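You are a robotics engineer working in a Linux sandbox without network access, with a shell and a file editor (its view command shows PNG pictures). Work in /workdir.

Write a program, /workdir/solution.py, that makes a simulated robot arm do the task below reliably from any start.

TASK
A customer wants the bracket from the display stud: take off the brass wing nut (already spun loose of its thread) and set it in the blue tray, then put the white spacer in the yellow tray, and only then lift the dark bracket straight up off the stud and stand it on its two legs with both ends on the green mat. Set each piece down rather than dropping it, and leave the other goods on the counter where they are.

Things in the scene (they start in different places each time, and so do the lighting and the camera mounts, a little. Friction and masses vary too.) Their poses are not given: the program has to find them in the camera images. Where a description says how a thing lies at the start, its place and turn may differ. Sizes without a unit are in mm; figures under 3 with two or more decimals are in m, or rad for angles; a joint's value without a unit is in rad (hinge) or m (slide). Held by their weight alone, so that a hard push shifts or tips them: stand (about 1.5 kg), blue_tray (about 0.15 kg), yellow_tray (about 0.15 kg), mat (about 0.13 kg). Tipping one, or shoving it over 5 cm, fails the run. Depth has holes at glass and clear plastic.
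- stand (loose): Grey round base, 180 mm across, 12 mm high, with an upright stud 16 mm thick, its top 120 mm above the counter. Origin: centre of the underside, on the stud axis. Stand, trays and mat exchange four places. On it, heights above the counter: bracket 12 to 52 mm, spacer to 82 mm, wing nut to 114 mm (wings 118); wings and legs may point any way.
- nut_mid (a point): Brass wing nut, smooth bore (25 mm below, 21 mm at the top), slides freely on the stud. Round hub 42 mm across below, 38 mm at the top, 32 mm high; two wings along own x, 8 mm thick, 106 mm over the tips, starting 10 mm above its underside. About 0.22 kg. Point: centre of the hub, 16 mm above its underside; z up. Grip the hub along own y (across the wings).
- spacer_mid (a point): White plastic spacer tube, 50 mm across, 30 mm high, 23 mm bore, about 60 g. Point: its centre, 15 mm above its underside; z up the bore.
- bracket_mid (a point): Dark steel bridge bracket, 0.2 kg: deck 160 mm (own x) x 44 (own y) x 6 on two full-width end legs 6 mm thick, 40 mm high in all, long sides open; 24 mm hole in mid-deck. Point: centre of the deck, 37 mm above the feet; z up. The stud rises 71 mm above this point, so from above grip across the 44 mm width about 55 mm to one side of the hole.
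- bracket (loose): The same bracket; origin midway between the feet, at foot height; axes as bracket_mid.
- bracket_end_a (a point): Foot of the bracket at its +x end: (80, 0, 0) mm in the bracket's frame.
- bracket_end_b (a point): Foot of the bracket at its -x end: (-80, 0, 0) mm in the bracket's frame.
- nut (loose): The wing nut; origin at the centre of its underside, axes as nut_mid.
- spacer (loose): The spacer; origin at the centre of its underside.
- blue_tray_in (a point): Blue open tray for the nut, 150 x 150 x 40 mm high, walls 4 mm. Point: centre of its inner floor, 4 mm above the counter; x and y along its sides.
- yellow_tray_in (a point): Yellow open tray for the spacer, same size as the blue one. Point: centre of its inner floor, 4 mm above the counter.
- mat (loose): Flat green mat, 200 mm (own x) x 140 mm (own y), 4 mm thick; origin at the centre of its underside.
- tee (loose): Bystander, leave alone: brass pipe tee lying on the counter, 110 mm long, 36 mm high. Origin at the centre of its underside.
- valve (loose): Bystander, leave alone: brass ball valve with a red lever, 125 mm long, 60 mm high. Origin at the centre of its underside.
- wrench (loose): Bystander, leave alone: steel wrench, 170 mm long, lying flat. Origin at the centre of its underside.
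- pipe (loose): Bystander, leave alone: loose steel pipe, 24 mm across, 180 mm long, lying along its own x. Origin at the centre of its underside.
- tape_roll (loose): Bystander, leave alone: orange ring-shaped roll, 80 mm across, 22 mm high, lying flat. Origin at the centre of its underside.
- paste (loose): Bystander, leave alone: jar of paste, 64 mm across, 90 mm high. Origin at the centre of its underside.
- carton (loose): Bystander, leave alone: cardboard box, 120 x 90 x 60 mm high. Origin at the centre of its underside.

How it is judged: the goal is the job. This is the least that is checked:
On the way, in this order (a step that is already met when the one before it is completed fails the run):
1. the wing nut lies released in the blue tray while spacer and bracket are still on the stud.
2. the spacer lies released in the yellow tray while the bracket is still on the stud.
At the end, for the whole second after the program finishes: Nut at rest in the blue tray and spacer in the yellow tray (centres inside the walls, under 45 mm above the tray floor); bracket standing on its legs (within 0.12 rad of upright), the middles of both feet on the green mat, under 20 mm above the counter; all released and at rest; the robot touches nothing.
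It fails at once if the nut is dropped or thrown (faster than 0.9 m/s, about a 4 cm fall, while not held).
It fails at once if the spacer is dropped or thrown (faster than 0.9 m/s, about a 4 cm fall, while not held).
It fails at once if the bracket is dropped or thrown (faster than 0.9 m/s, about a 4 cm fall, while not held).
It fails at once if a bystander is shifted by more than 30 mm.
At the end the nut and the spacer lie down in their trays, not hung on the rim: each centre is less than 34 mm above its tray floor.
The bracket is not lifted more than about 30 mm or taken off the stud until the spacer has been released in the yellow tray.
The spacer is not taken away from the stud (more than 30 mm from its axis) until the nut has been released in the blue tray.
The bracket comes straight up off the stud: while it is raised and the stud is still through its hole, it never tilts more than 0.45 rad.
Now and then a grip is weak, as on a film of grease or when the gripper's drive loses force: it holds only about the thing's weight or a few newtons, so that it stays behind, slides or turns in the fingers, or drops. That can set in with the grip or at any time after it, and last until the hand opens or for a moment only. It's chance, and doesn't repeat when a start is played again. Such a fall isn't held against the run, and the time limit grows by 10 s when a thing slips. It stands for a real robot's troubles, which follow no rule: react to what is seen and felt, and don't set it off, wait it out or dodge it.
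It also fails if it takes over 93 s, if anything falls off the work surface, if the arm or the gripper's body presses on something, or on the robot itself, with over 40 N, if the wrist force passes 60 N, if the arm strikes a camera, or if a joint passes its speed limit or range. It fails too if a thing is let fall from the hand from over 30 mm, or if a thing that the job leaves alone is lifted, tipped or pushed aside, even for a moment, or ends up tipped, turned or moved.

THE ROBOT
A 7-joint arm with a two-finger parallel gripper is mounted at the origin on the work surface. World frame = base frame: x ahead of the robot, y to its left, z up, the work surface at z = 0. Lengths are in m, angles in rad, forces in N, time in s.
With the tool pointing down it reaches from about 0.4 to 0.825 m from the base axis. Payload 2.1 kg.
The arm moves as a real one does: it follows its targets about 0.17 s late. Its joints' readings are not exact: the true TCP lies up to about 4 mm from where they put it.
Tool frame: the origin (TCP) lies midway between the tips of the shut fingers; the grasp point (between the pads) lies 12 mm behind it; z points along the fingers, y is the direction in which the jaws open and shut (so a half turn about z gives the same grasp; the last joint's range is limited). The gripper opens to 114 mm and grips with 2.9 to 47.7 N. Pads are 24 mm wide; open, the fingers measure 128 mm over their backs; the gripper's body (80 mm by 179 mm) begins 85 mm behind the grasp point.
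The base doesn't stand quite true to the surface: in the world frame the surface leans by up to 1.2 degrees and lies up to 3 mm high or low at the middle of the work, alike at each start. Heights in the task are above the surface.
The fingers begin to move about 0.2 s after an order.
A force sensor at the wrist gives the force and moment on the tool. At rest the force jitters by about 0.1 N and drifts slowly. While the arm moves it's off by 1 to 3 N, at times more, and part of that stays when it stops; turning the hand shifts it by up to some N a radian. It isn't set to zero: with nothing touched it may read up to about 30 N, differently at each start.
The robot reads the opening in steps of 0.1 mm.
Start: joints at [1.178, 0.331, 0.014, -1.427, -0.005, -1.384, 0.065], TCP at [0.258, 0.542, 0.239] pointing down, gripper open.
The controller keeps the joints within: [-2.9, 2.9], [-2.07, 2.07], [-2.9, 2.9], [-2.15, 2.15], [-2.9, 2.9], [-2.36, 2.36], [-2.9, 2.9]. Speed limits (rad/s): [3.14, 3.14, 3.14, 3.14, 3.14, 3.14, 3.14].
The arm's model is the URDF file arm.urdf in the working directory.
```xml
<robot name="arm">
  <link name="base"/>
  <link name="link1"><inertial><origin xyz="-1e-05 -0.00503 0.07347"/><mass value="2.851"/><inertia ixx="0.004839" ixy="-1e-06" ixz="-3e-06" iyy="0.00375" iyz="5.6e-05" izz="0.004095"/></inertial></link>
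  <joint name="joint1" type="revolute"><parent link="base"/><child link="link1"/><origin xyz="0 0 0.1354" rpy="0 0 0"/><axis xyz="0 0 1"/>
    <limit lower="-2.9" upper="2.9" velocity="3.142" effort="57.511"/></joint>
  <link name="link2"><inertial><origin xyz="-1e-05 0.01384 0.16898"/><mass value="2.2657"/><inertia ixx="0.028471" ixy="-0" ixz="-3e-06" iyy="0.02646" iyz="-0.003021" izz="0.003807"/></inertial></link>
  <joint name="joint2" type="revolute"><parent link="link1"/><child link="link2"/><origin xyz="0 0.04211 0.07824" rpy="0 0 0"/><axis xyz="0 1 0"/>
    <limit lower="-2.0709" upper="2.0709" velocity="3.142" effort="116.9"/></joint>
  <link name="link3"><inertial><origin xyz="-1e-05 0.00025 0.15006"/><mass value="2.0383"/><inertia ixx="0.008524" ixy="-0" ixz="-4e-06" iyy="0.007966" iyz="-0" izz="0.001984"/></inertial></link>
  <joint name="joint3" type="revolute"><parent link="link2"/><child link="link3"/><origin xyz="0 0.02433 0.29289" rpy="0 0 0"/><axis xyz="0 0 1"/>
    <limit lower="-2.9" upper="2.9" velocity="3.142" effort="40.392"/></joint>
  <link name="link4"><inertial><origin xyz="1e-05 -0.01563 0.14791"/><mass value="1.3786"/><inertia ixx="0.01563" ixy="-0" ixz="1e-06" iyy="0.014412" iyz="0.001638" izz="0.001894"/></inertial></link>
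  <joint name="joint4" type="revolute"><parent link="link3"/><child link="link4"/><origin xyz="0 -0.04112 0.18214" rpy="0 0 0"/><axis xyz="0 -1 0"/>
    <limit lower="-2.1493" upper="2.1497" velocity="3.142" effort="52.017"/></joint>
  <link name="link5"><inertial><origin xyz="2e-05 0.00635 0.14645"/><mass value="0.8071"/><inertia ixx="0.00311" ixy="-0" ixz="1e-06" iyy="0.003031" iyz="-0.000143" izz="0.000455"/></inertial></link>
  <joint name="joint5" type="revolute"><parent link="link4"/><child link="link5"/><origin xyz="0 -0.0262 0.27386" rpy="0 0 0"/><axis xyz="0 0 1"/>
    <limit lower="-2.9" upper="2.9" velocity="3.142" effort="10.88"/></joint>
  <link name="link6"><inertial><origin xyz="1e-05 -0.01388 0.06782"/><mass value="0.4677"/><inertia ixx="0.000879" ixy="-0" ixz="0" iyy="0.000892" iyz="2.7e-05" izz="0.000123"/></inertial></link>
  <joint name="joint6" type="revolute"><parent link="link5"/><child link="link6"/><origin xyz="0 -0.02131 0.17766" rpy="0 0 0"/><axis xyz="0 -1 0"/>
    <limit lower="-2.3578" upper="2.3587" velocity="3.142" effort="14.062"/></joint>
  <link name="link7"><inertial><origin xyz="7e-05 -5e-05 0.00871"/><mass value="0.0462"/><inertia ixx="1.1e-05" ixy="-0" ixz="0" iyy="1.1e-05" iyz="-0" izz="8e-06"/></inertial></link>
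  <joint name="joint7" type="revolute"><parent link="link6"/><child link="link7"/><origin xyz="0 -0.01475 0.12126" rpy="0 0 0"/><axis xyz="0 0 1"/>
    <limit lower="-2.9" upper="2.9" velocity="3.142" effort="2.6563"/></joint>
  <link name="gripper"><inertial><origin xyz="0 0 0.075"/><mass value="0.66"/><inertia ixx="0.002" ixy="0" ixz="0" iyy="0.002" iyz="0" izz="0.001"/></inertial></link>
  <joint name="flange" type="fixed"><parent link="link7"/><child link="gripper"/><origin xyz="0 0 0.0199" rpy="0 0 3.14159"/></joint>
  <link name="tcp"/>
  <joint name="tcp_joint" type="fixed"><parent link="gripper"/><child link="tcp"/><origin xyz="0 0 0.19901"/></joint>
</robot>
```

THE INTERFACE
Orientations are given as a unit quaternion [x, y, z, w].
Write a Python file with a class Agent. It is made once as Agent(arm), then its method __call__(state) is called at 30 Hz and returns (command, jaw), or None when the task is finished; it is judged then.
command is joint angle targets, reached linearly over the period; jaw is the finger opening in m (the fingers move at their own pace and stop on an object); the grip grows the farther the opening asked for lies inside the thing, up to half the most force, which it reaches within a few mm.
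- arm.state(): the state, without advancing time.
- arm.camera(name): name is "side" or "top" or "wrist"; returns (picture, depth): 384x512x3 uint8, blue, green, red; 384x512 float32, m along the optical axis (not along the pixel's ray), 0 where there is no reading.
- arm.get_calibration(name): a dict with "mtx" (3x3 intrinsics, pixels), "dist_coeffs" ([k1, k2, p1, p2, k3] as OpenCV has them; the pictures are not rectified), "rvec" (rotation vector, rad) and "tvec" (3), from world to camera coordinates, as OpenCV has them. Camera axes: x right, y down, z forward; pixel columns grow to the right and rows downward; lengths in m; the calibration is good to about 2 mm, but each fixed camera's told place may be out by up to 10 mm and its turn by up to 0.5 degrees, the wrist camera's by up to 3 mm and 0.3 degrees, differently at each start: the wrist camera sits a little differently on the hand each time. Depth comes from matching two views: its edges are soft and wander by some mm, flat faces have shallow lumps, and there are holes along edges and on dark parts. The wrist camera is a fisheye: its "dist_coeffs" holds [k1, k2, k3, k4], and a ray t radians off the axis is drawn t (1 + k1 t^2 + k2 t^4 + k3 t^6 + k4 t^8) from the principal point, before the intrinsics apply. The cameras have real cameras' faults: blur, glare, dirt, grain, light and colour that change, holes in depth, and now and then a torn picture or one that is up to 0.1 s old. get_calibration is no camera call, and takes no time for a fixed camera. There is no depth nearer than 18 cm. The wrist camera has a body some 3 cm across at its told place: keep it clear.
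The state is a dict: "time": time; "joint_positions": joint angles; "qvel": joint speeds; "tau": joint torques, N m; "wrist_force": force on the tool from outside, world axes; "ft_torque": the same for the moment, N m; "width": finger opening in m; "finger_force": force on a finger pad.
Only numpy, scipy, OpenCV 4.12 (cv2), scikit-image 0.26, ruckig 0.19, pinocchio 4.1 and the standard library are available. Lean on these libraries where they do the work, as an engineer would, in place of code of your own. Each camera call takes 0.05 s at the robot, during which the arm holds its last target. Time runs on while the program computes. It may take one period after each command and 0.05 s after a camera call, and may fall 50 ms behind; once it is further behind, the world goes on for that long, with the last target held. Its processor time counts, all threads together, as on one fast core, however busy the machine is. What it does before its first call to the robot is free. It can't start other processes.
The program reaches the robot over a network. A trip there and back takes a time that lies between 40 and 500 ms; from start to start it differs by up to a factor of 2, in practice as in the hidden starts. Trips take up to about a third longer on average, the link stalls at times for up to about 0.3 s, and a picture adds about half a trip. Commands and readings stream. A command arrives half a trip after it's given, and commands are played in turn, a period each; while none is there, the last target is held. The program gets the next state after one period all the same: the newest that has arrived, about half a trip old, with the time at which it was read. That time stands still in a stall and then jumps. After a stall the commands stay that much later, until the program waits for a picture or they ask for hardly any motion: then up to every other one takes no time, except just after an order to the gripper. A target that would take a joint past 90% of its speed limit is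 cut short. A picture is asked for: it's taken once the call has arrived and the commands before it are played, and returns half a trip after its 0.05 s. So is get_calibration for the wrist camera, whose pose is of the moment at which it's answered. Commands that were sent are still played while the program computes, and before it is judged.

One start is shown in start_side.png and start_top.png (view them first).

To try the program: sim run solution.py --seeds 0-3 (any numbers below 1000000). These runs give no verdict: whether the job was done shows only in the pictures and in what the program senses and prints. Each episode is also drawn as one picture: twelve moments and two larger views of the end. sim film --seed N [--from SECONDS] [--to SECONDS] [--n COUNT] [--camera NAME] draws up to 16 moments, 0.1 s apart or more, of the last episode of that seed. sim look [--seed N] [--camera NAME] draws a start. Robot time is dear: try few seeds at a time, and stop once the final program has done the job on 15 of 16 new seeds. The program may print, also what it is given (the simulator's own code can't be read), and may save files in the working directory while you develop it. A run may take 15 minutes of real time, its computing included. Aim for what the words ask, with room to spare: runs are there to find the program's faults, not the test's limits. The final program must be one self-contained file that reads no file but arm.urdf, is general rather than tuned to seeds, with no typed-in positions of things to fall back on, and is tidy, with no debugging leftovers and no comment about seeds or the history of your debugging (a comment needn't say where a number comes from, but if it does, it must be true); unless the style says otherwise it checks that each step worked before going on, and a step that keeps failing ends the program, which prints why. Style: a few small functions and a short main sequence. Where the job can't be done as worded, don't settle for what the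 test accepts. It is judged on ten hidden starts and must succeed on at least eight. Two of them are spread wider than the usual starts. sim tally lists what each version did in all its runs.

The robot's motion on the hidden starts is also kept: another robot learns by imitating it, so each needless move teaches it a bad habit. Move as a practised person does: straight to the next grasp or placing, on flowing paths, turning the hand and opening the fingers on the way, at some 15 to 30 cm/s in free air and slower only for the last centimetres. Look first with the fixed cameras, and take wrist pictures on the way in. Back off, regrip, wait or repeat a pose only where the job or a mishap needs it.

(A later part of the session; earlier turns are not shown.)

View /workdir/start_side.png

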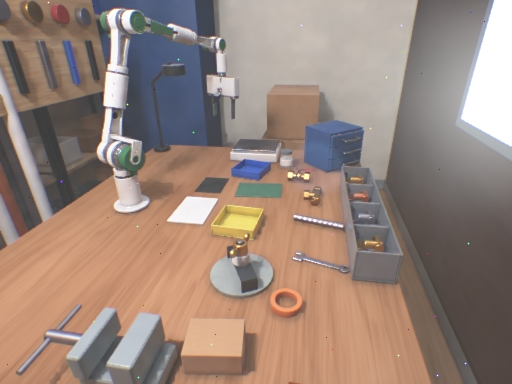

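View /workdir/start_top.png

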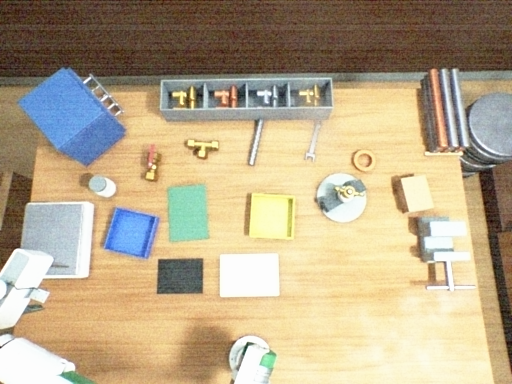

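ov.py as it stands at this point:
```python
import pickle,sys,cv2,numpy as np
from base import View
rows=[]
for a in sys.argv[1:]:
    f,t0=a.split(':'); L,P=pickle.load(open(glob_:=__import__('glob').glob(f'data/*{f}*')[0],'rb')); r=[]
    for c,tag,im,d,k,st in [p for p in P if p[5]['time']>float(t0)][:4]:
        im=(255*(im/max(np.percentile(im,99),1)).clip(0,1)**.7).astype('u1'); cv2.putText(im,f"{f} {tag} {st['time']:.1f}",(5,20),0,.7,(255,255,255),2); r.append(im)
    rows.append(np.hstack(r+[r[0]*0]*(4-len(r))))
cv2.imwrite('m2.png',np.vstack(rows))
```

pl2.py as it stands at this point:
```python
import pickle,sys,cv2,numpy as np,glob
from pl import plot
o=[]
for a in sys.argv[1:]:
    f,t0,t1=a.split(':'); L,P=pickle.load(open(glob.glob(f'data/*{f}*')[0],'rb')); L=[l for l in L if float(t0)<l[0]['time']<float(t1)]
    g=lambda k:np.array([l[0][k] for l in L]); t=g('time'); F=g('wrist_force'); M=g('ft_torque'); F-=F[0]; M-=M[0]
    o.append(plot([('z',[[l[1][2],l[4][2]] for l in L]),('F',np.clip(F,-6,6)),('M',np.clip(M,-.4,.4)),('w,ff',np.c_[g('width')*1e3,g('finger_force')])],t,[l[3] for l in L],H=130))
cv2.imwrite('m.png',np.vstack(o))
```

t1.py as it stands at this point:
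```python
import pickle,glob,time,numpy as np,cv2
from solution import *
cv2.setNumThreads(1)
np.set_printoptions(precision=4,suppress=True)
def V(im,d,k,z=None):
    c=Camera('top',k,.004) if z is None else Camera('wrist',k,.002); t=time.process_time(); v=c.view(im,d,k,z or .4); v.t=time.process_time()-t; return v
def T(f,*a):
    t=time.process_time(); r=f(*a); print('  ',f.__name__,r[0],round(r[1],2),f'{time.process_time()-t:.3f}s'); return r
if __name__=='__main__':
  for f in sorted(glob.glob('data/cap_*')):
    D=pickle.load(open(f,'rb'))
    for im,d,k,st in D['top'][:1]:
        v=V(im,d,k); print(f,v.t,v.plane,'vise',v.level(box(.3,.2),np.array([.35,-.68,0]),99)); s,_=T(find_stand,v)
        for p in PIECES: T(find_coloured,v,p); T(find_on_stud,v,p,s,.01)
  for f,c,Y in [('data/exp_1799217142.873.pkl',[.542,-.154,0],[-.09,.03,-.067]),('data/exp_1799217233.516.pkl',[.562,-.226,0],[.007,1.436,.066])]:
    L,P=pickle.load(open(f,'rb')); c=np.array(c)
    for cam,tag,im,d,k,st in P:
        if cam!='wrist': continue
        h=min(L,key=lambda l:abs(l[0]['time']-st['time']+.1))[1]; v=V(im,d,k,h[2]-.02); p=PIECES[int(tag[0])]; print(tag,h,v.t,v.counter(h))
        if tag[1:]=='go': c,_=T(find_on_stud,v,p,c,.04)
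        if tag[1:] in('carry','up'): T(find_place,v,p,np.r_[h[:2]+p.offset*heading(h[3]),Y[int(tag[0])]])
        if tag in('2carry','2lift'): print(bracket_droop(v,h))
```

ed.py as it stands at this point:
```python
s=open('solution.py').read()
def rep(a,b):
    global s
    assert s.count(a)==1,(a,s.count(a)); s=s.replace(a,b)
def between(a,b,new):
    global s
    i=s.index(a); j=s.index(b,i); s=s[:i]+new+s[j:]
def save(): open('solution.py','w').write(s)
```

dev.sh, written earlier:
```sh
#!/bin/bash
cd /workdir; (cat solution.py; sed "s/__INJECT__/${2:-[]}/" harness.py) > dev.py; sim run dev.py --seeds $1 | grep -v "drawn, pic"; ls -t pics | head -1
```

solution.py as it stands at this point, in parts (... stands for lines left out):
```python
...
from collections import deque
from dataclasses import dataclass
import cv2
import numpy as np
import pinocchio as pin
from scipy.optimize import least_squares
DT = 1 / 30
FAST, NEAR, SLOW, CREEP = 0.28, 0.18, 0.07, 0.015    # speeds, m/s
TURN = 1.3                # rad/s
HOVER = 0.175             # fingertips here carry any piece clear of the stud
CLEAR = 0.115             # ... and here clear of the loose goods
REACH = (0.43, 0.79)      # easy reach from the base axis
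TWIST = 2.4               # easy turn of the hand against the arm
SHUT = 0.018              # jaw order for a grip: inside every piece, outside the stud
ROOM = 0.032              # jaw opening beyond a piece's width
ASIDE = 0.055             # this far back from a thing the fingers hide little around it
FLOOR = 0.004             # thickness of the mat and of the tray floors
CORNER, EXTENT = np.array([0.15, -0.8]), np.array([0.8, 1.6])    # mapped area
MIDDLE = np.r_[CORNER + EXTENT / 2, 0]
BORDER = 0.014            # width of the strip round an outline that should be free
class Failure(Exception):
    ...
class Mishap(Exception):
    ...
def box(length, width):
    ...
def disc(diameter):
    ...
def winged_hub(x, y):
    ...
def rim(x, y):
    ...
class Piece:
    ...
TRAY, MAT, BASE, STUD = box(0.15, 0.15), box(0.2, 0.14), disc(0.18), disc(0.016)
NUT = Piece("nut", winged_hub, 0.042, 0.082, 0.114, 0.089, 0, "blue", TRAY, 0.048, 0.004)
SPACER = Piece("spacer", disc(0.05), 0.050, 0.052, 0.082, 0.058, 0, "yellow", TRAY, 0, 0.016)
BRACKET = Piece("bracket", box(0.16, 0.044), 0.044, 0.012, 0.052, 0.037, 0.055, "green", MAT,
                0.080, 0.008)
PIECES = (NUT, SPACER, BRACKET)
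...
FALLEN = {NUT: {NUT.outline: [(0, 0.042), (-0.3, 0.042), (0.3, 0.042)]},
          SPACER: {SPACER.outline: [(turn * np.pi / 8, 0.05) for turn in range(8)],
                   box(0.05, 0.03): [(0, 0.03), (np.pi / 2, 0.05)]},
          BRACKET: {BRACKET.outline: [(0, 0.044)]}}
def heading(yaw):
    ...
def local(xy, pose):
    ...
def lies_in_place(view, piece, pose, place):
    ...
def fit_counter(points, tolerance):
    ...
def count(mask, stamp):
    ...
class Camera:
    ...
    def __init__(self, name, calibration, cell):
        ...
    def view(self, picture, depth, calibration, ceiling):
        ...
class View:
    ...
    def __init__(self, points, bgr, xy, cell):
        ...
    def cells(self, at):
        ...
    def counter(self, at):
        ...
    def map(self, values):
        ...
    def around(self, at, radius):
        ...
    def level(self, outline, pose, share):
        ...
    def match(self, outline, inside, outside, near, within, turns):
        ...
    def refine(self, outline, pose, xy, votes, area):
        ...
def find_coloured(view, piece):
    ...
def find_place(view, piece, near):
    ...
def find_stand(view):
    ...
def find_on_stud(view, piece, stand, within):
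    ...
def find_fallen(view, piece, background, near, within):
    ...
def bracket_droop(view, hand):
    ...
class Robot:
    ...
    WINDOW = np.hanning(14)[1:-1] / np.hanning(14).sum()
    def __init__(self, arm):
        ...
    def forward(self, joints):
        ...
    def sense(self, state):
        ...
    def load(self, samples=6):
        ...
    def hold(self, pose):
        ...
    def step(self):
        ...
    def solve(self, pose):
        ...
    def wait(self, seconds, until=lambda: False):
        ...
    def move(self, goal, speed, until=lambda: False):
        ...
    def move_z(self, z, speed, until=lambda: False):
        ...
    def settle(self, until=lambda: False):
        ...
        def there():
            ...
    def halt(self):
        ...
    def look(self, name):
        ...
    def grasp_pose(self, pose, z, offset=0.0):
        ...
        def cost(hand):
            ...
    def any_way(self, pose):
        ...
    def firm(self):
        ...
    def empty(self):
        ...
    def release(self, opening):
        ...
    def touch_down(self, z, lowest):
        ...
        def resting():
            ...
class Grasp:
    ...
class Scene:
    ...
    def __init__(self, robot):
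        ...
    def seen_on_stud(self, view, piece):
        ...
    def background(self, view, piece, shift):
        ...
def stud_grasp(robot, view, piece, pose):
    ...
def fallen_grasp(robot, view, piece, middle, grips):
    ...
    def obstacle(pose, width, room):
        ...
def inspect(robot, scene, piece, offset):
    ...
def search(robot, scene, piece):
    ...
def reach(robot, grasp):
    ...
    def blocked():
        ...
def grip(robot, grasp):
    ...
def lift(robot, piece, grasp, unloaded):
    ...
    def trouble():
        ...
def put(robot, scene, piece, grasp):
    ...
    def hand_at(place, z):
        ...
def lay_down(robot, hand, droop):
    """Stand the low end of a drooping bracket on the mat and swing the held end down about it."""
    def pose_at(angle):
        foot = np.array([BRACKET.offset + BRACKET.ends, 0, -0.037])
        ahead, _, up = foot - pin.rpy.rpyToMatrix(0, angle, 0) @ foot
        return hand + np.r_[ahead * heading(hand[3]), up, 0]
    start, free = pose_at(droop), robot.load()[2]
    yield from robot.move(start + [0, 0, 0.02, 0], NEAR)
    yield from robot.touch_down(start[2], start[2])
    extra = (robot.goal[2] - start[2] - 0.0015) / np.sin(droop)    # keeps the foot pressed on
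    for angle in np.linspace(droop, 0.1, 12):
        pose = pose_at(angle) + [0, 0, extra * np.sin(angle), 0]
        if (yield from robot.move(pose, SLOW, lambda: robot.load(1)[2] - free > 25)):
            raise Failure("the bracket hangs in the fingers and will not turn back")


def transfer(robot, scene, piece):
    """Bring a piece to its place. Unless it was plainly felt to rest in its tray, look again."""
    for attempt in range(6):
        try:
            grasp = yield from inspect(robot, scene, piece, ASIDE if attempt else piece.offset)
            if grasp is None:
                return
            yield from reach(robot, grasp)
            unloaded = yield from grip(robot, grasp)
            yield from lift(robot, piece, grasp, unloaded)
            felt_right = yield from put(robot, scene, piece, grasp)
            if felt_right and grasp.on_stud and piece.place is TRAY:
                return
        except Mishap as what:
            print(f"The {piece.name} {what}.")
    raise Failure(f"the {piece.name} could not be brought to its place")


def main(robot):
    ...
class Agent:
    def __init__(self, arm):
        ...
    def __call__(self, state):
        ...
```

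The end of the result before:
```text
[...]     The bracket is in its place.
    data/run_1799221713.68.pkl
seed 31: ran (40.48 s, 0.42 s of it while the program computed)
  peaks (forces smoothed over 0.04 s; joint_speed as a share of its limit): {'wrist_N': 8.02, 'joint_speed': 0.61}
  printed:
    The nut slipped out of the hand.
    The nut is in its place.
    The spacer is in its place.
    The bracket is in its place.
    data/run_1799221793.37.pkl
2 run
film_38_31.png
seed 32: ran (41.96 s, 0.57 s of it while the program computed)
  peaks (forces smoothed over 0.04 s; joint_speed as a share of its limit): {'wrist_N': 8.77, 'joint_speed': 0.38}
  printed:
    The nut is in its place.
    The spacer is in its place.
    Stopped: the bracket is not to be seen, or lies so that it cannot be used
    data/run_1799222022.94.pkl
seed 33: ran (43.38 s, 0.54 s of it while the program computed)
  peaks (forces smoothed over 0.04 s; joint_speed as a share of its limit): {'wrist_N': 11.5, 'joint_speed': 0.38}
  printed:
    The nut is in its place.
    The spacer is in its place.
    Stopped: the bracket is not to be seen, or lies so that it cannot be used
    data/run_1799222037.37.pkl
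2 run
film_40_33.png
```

```bash
cd /workdir; python3 - <<'E'
import pickle,glob
for f in ['1713','1793','2022','2037']:
    L,P=pickle.load(open(glob.glob(f'data/run_179922{f}*')[0],'rb')); print([(l[3],round(l[0]['time'],1)) for l,m in zip(L[1:],L) if l[3]!=m[3] and l[3][2:] in('put','grip','lay_down','search')])
E
python3 ov.py 1713.68:26 1793.37:29 2022.94:24 2037.37:24; python3 pl2.py 2022.94:22:38 2037.37:22:38 1713.68:23:37
```

View /workdir/m2.png

View /workdir/m.png

```text
[('n:grip', 5.3), ('n:put', 6.6), ('s:grip', 17.1), ('s:put', 18.6), ('b:grip', 28.3), ('b:put', 30.2)]
[('n:grip', 5.4), ('n:put', 6.7), ('n:grip', 8.9), ('n:put', 10.4), ('s:grip', 19.2), ('s:put', 20.6), ('b:grip', 31.4), ('b:put', 33.4)]
[('n:grip', 3.2), ('n:put', 4.4), ('s:grip', 11.6), ('s:put', 13.1), ('b:grip', 23.2), ('b:put', 25.1), ('b:search', 36.9)]
[('n:grip', 3.1), ('n:put', 4.3), ('s:grip', 14.7), ('s:put', 16.1), ('b:grip', 23.9), ('b:put', 25.7), ('b:search', 37.7)]
```

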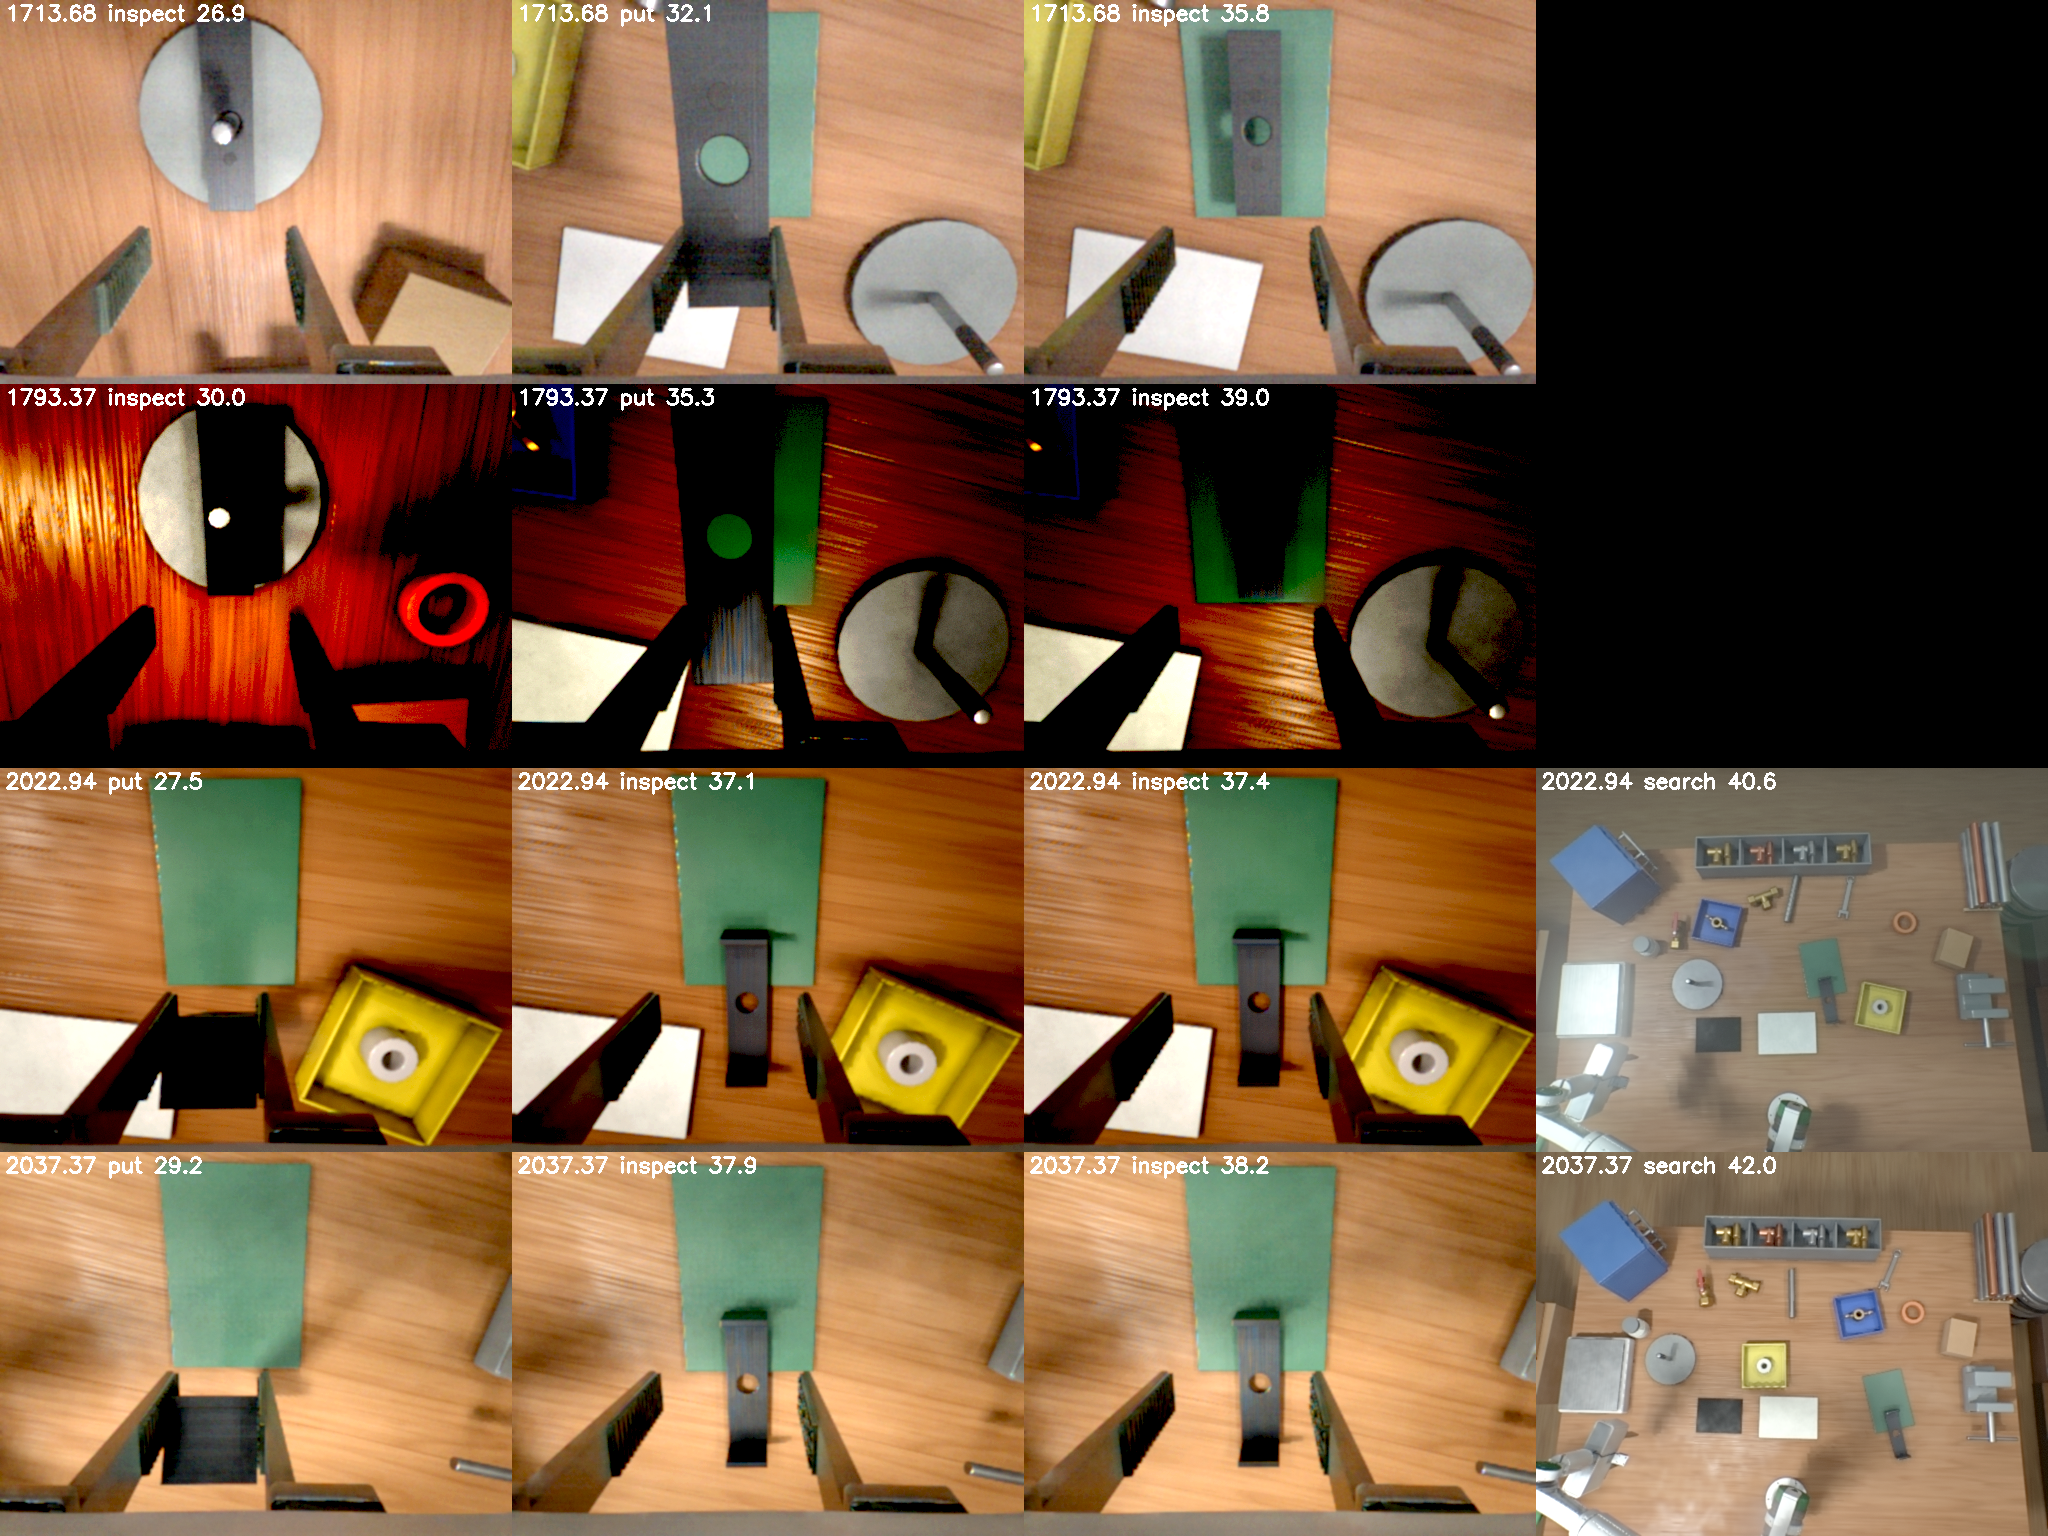

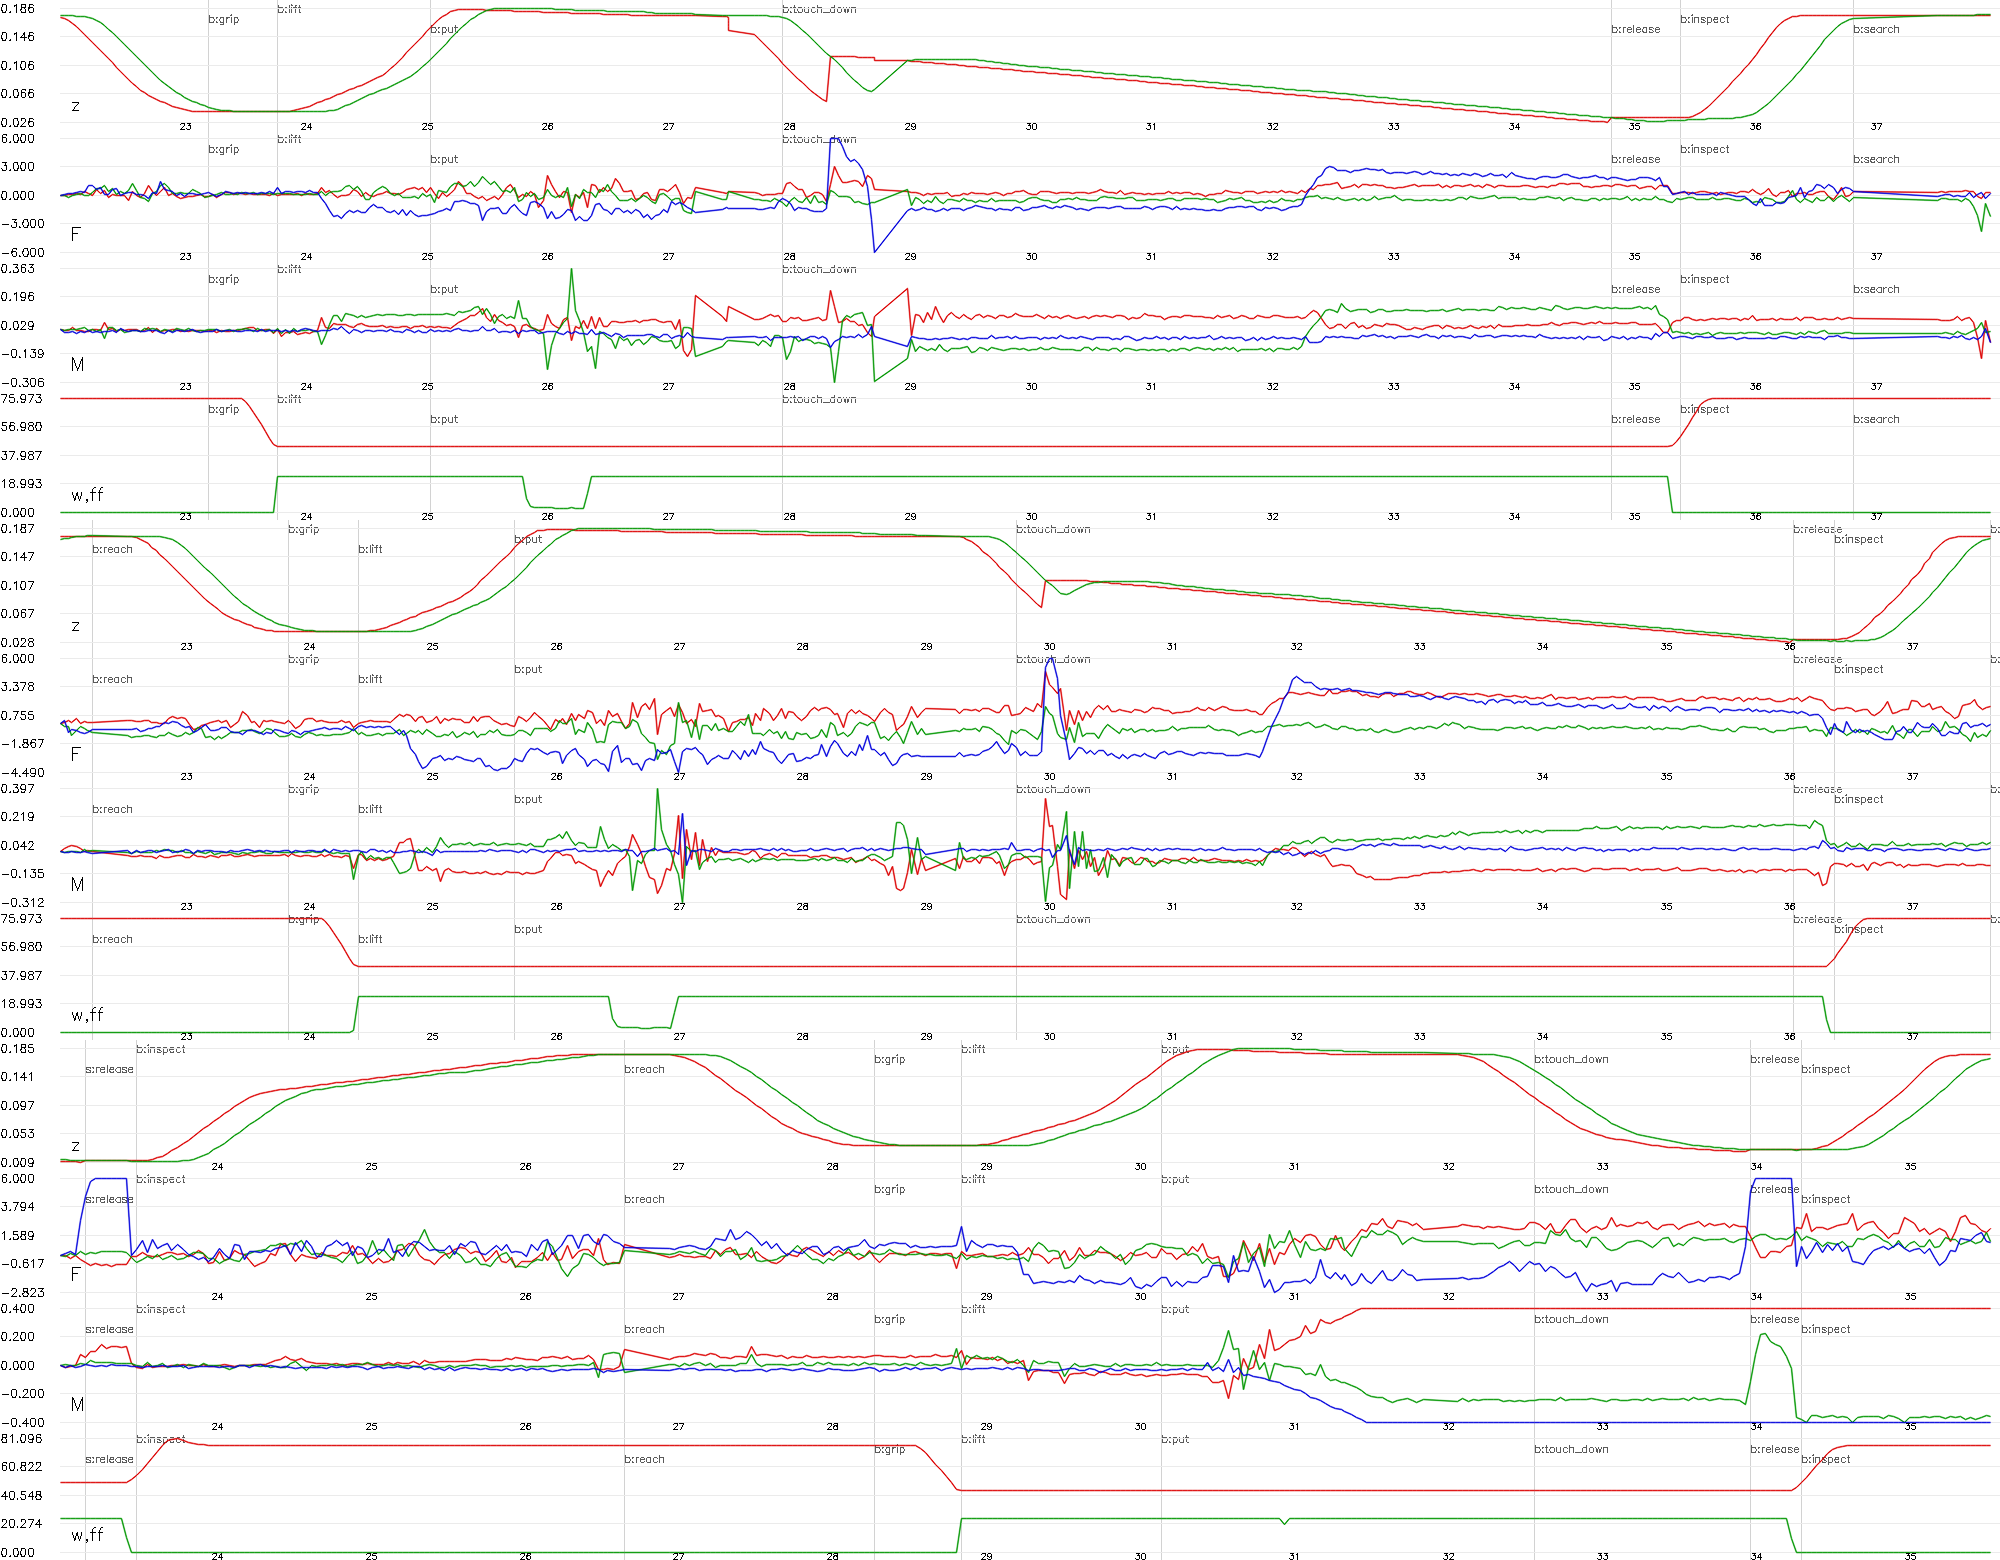

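```bash
cd /workdir; ./dev.sh 34-36 "[('b:put',0.3,0.45,0.0002)]"; python3 - <<'E'
import pickle,glob
from t1 import *
for f in sorted(glob.glob('data/run_*'))[-3:]:
    L,P=pickle.load(open(f,'rb')); p=[p for p in P if p[1]=='put'][2]; g=min(L,key=lambda l:abs(l[0]['time']-p[5]['time']+.1))[1]
    print(f,bracket_droop(V(*p[2:5],.165),g),[(l[3],round(l[0]['time'],1)) for l,m in zip(L[1:],L) if l[3]!=m[3] and l[3][0]=='b'])
E
```

```text
seed 34: ran (35.59 s, 0.42 s of it while the program computed)
  peaks (forces smoothed over 0.04 s; joint_speed as a share of its limit): {'wrist_N': 16.93, 'joint_speed': 0.21}
  printed:
    The nut is in its place.
    The spacer is in its place.
    The bracket is in its place.
    data/run_1799222263.14.pkl
seed 35: ran (40.4 s, 0.27 s of it while the program computed)
  peaks (forces smoothed over 0.04 s; joint_speed as a share of its limit): {'wrist_N': 31.17, 'joint_speed': 0.45}
  printed:
    The nut slipped out of the hand.
    The nut is in its place.
    The spacer is in its place.
    Stopped: the bracket hangs in the fingers and will not turn back
    data/run_1799222333.49.pkl
seed 36: ran (44.42 s, 0.47 s of it while the program computed)
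  peaks (forces smoothed over 0.04 s; joint_speed as a share of its limit): {'wrist_N': 12.31, 'joint_speed': 0.39}
  printed:
    The nut is in its place.
    The spacer is in its place.
    The bracket is in its place.
    data/run_1799222304.18.pkl
3 run
film_43_36.png
data/run_1799222263.14.pkl 1.3214459795627458 [('b:inspect', 20.1), ('b:reach', 22.0), ('b:grip', 23.6), ('b:lift', 24.1), ('b:put', 25.4), ('b:lay_down', 26.8), ('b:touch_down', 27.7), ('b:lay_down', 28.6), ('b:touch_down', 31.2), ('b:release', 32.3), ('b:inspect', 32.7)]
data/run_1799222304.18.pkl 1.198896404771311 [('b:inspect', 18.4), ('b:reach', 20.9), ('b:grip', 22.4), ('b:lift', 23.1), ('b:put', 24.4), ('b:lay_down', 26.8), ('b:touch_down', 27.7), ('b:lay_down', 28.7), ('b:touch_down', 31.3), ('b:release', 32.2), ('b:inspect', 32.5), ('b:reach', 33.8), ('b:grip', 35.8), ('b:lift', 36.4), ('b:put', 37.4), ('b:touch_down', 38.6), ('b:release', 41.1), ('b:inspect', 41.4)]
data/run_1799222333.49.pkl 1.618174606643307 [('b:inspect', 26.4), ('b:reach', 30.0), ('b:grip', 31.5), ('b:lift', 32.1), ('b:put', 33.4), ('b:lay_down', 34.8), ('b:touch_down', 36.0), ('b:lay_down', 36.9)]
```

```bash
cd /workdir; python3 - <<'E'
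from ed import *
between("    extra = (robot.goal[2]","def transfer",'''    pressed = robot.goal[2] - 0.0015
    for angle in np.linspace(droop, 0.1, 12):
        pose = pose_at(angle)
        pose[2] += (pressed - start[2]) * np.sin(angle) / np.sin(droop)
        pose[2] = min(pose[2], (2 * pressed + pose[2]) / 3)    # bear on the foot over the crest
        if (yield from robot.move(pose, SLOW, lambda: robot.load(1)[2] - free > 32)):
            raise Failure("the bracket hangs in the fingers and will not turn back")


''')
save()
E
./dev.sh 35,37,38 "[('b:put',0.3,0.48,0.0002)]"; python3 - <<'E'
import pickle,glob
from t1 import *
for f in sorted(glob.glob('data/run_*'))[-3:]:
    L,P=pickle.load(open(f,'rb')); p=[p for p in P if p[1]=='put'][2]; g=min(L,key=lambda l:abs(l[0]['time']-p[5]['time']+.1))[1]
    print(f,bracket_droop(V(*p[2:5],.165),g))
E
```

```text
seed 35: ran (36.88 s, 0.16 s of it while the program computed)
  peaks (forces smoothed over 0.04 s; joint_speed as a share of its limit): {'wrist_N': 47.77, 'joint_speed': 0.44}
  printed:
    The nut is in its place.
    The spacer is in its place.
    Stopped: the bracket hangs in the fingers and will not turn back
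    data/run_1799222521.83.pkl
seed 37: ran (32.03 s, 0.32 s of it while the program computed)
  peaks (forces smoothed over 0.04 s; joint_speed as a share of its limit): {'wrist_N': 35.27, 'joint_speed': 0.23}
  printed:
    The nut is in its place.
    The spacer is in its place.
    Stopped: the bracket hangs in the fingers and will not turn back
    data/run_1799222522.50.pkl
seed 38: ran (37.24 s, 0.56 s of it while the program computed)
  peaks (forces smoothed over 0.04 s; joint_speed as a share of its limit): {'wrist_N': 14.94, 'joint_speed': 0.49}
  printed:
    The nut is in its place.
    The spacer is in its place.
    Stopped: the bracket is not to be seen, or lies so that it cannot be used
    data/run_1799222519.87.pkl
3 run
film_46_38.png
data/run_1799222519.87.pkl 0.0
data/run_1799222521.83.pkl 1.6365668403118812
data/run_1799222522.50.pkl 1.506984203102306
```

```bash
cd /workdir; python3 pl2.py 2521.83:29:38 2522.50:25:33 2263.14:26:33; sim film --seed 37 --from 27.5 --to 31 --n 8 --camera wrist
```

View /workdir/m.png

```text
picture: /workdir/pics/part_1_37.png
```

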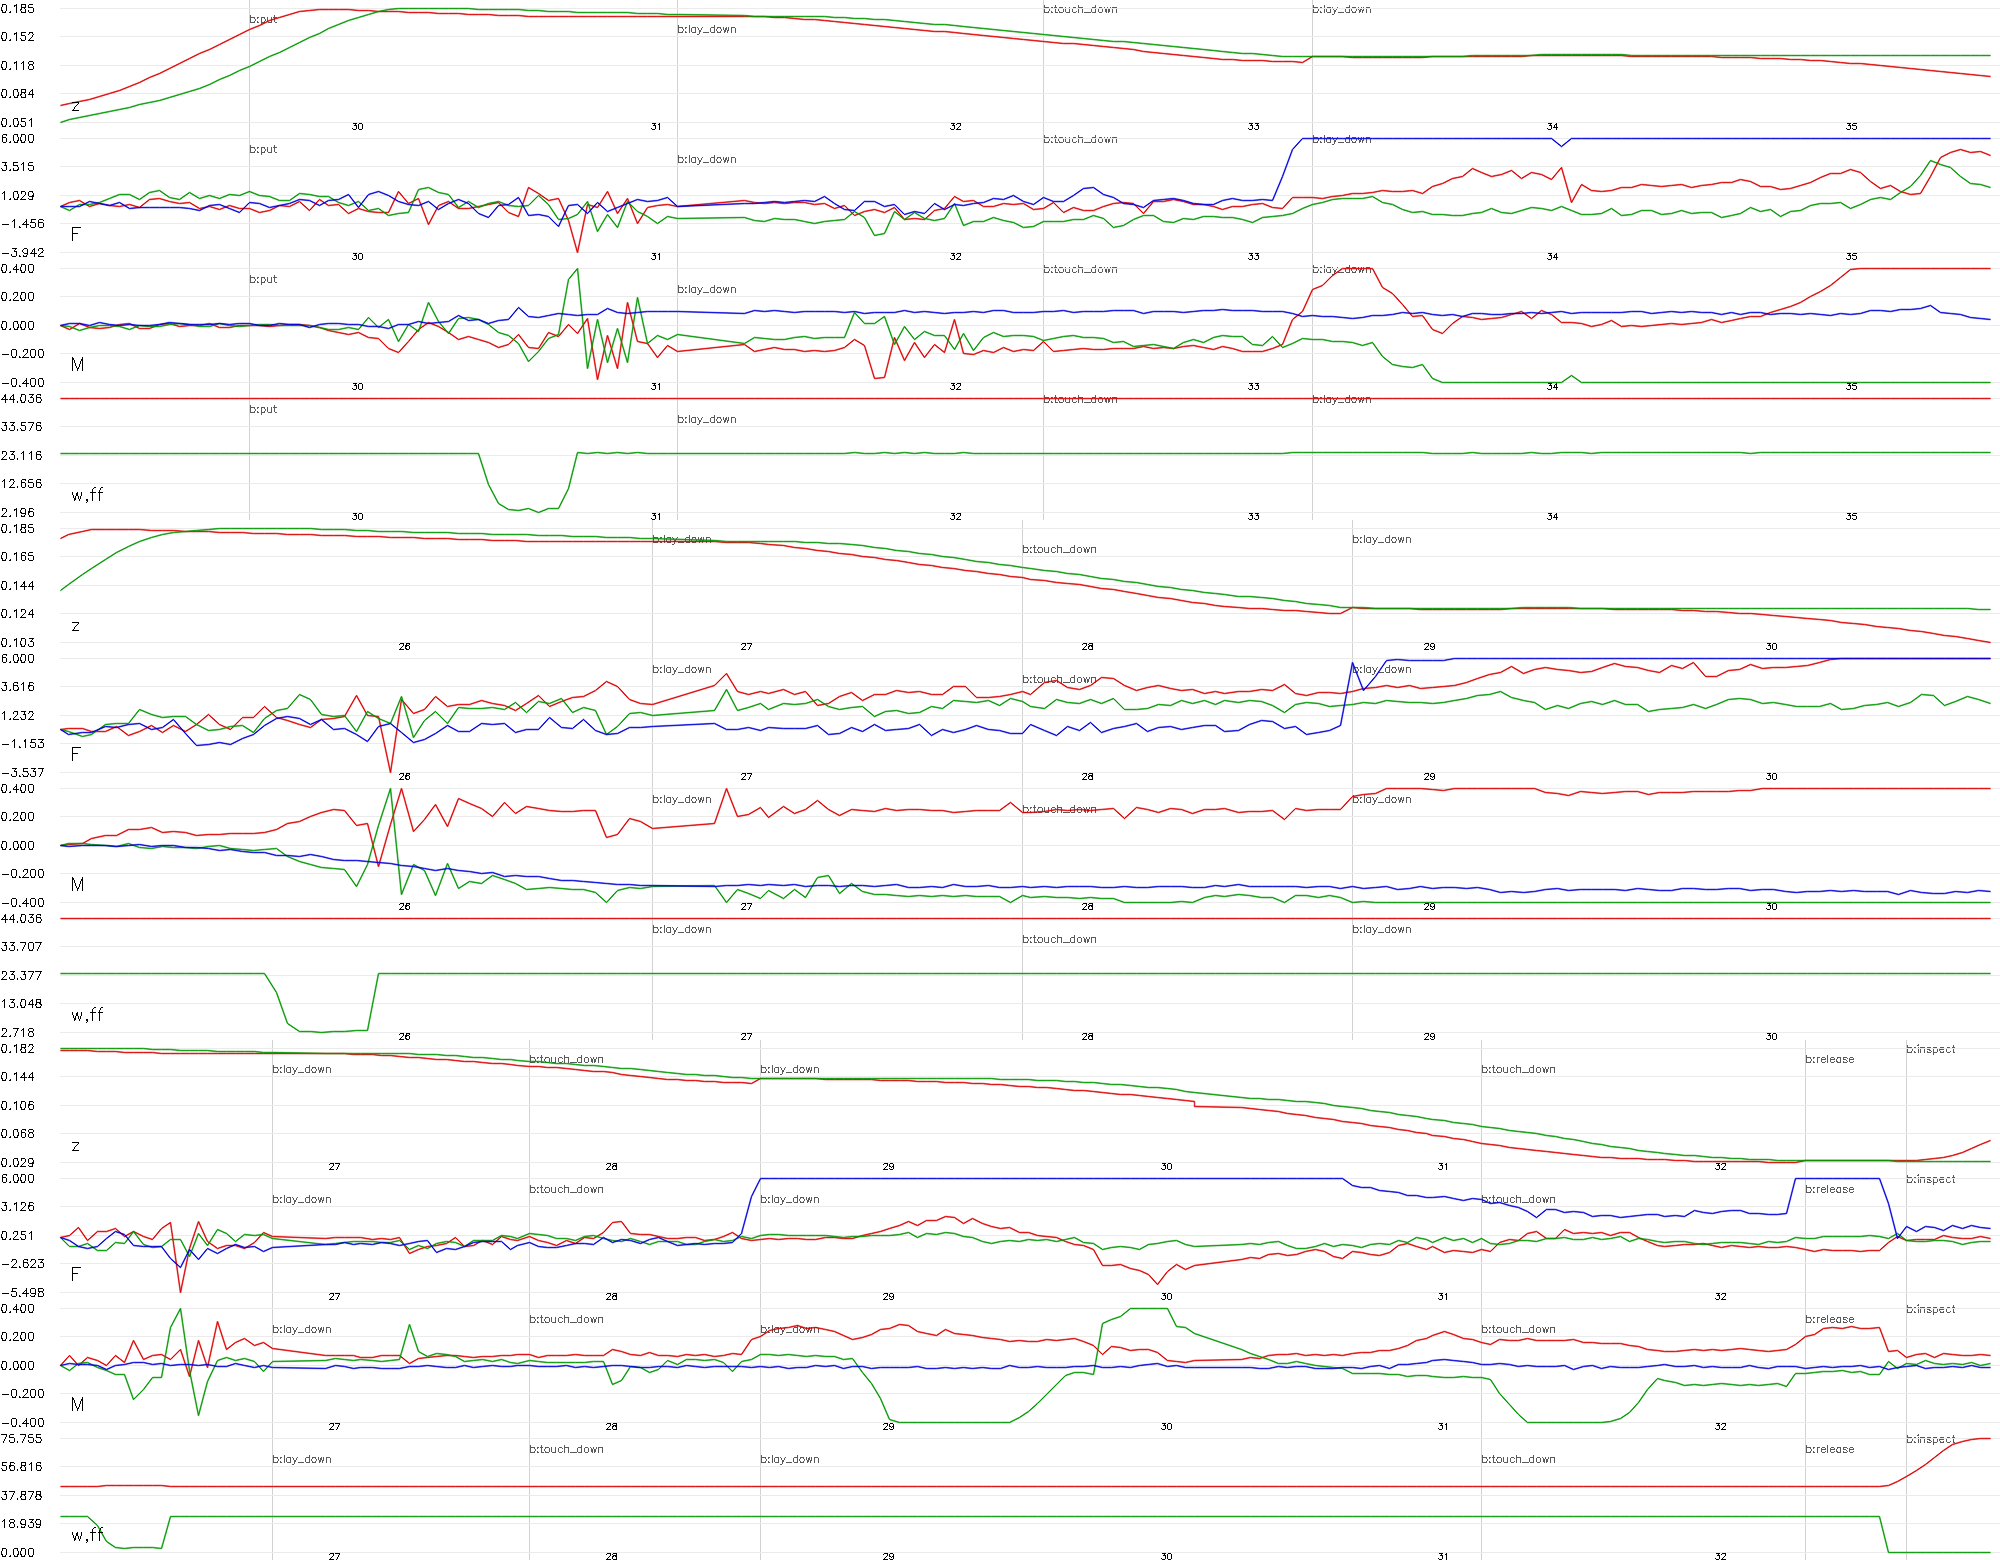

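```bash
cd /workdir; python3 - <<'E'
from ed import *
between("    start, free = pose_at(droop)","def transfer",'''    if droop > 1.4:
        raise Failure("the bracket hangs too steeply in the fingers to be stood on its legs")
    start, free = pose_at(droop), robot.load()[2]
    yield from robot.move(start + [0, 0, 0.02, 0], NEAR)
    yield from robot.touch_down(start[2], start[2])
    extra = (robot.goal[2] - start[2] - 0.0015) / np.sin(droop)    # keeps the foot pressed on
    for angle in np.linspace(droop, 0.1, 12):
        pose = pose_at(angle) + [0, 0, extra * np.sin(angle), 0]
        if (yield from robot.move(pose, SLOW, lambda: robot.load(1)[2] - free > 25)):
            raise Failure("the bracket hangs in the fingers and will not turn back")


''')
save()
E
awk 'length>100{print FILENAME": "FNR}' solution.py; sim run solution.py --seeds 200-207
```

```text
seed 200: ran (33.73 s, 0.33 s of it while the program computed)
  peaks (forces smoothed over 0.04 s; joint_speed as a share of its limit): {'wrist_N': 7.39, 'joint_speed': 0.61}
  printed:
    The nut is in its place.
    The spacer is in its place.
    The bracket is in its place.
seed 201: ran (34.3 s, 0.29 s of it while the program computed)
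  peaks (forces smoothed over 0.04 s; joint_speed as a share of its limit): {'wrist_N': 9.48, 'joint_speed': 0.57}
  printed:
    The nut is in its place.
    The spacer is in its place.
    The bracket is in its place.
seed 202: ran (39.57 s, 0.42 s of it while the program computed)
  peaks (forces smoothed over 0.04 s; joint_speed as a share of its limit): {'wrist_N': 6.21, 'joint_speed': 0.4}
  printed:
    The nut slipped out of the hand.
    The nut slipped out of the hand.
    The nut is in its place.
    The spacer is in its place.
    The bracket is in its place.
seed 203: ran (33.61 s, 0.24 s of it while the program computed)
  peaks (forces smoothed over 0.04 s; joint_speed as a share of its limit): {'wrist_N': 9.82, 'joint_speed': 0.32}
  printed:
    The nut is in its place.
    The spacer is in its place.
    The bracket is in its place.
seed 204: ran (32.62 s, 0.38 s of it while the program computed)
  peaks (forces smoothed over 0.04 s; joint_speed as a share of its limit): {'wrist_N': 8.74, 'joint_speed': 0.54}
  printed:
    The nut is in its place.
    The spacer is in its place.
    The bracket is in its place.
seed 205: ran (31.48 s, 0.26 s of it while the program computed)
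  peaks (forces smoothed over 0.04 s; joint_speed as a share of its limit): {'wrist_N': 8.42, 'joint_speed': 0.29}
  printed:
    The nut is in its place.
    The spacer is in its place.
    The bracket is in its place.
seed 206: ran (36.28 s, 0.27 s of it while the program computed)
  peaks (forces smoothed over 0.04 s; joint_speed as a share of its limit): {'wrist_N': 7.78, 'joint_speed': 0.53}
  printed:
    The nut is in its place.
    The spacer did not come up properly.
    The spacer is in its place.
    The bracket is in its place.
seed 207: ran (31.53 s, 0.27 s of it while the program computed)
  peaks (forces smoothed over 0.04 s; joint_speed as a share of its limit): {'wrist_N': 7.49, 'joint_speed': 0.34}
  printed:
    The nut is in its place.
    The spacer is in its place.
    The bracket is in its place.
seed 200 drawn, picture: /workdir/pics/film_54_200.png
seed 201 drawn, picture: /workdir/pics/film_54_201.png
seed 202 drawn, picture: /workdir/pics/film_54_202.png
seed 203 drawn, picture: /workdir/pics/film_54_203.png
seed 204 drawn, picture: /workdir/pics/film_54_204.png
seed 205 drawn, picture: /workdir/pics/film_54_205.png
seed 206 drawn, picture: /workdir/pics/film_54_206.png
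seed 207 drawn, picture: /workdir/pics/film_54_207.png
8 run
```

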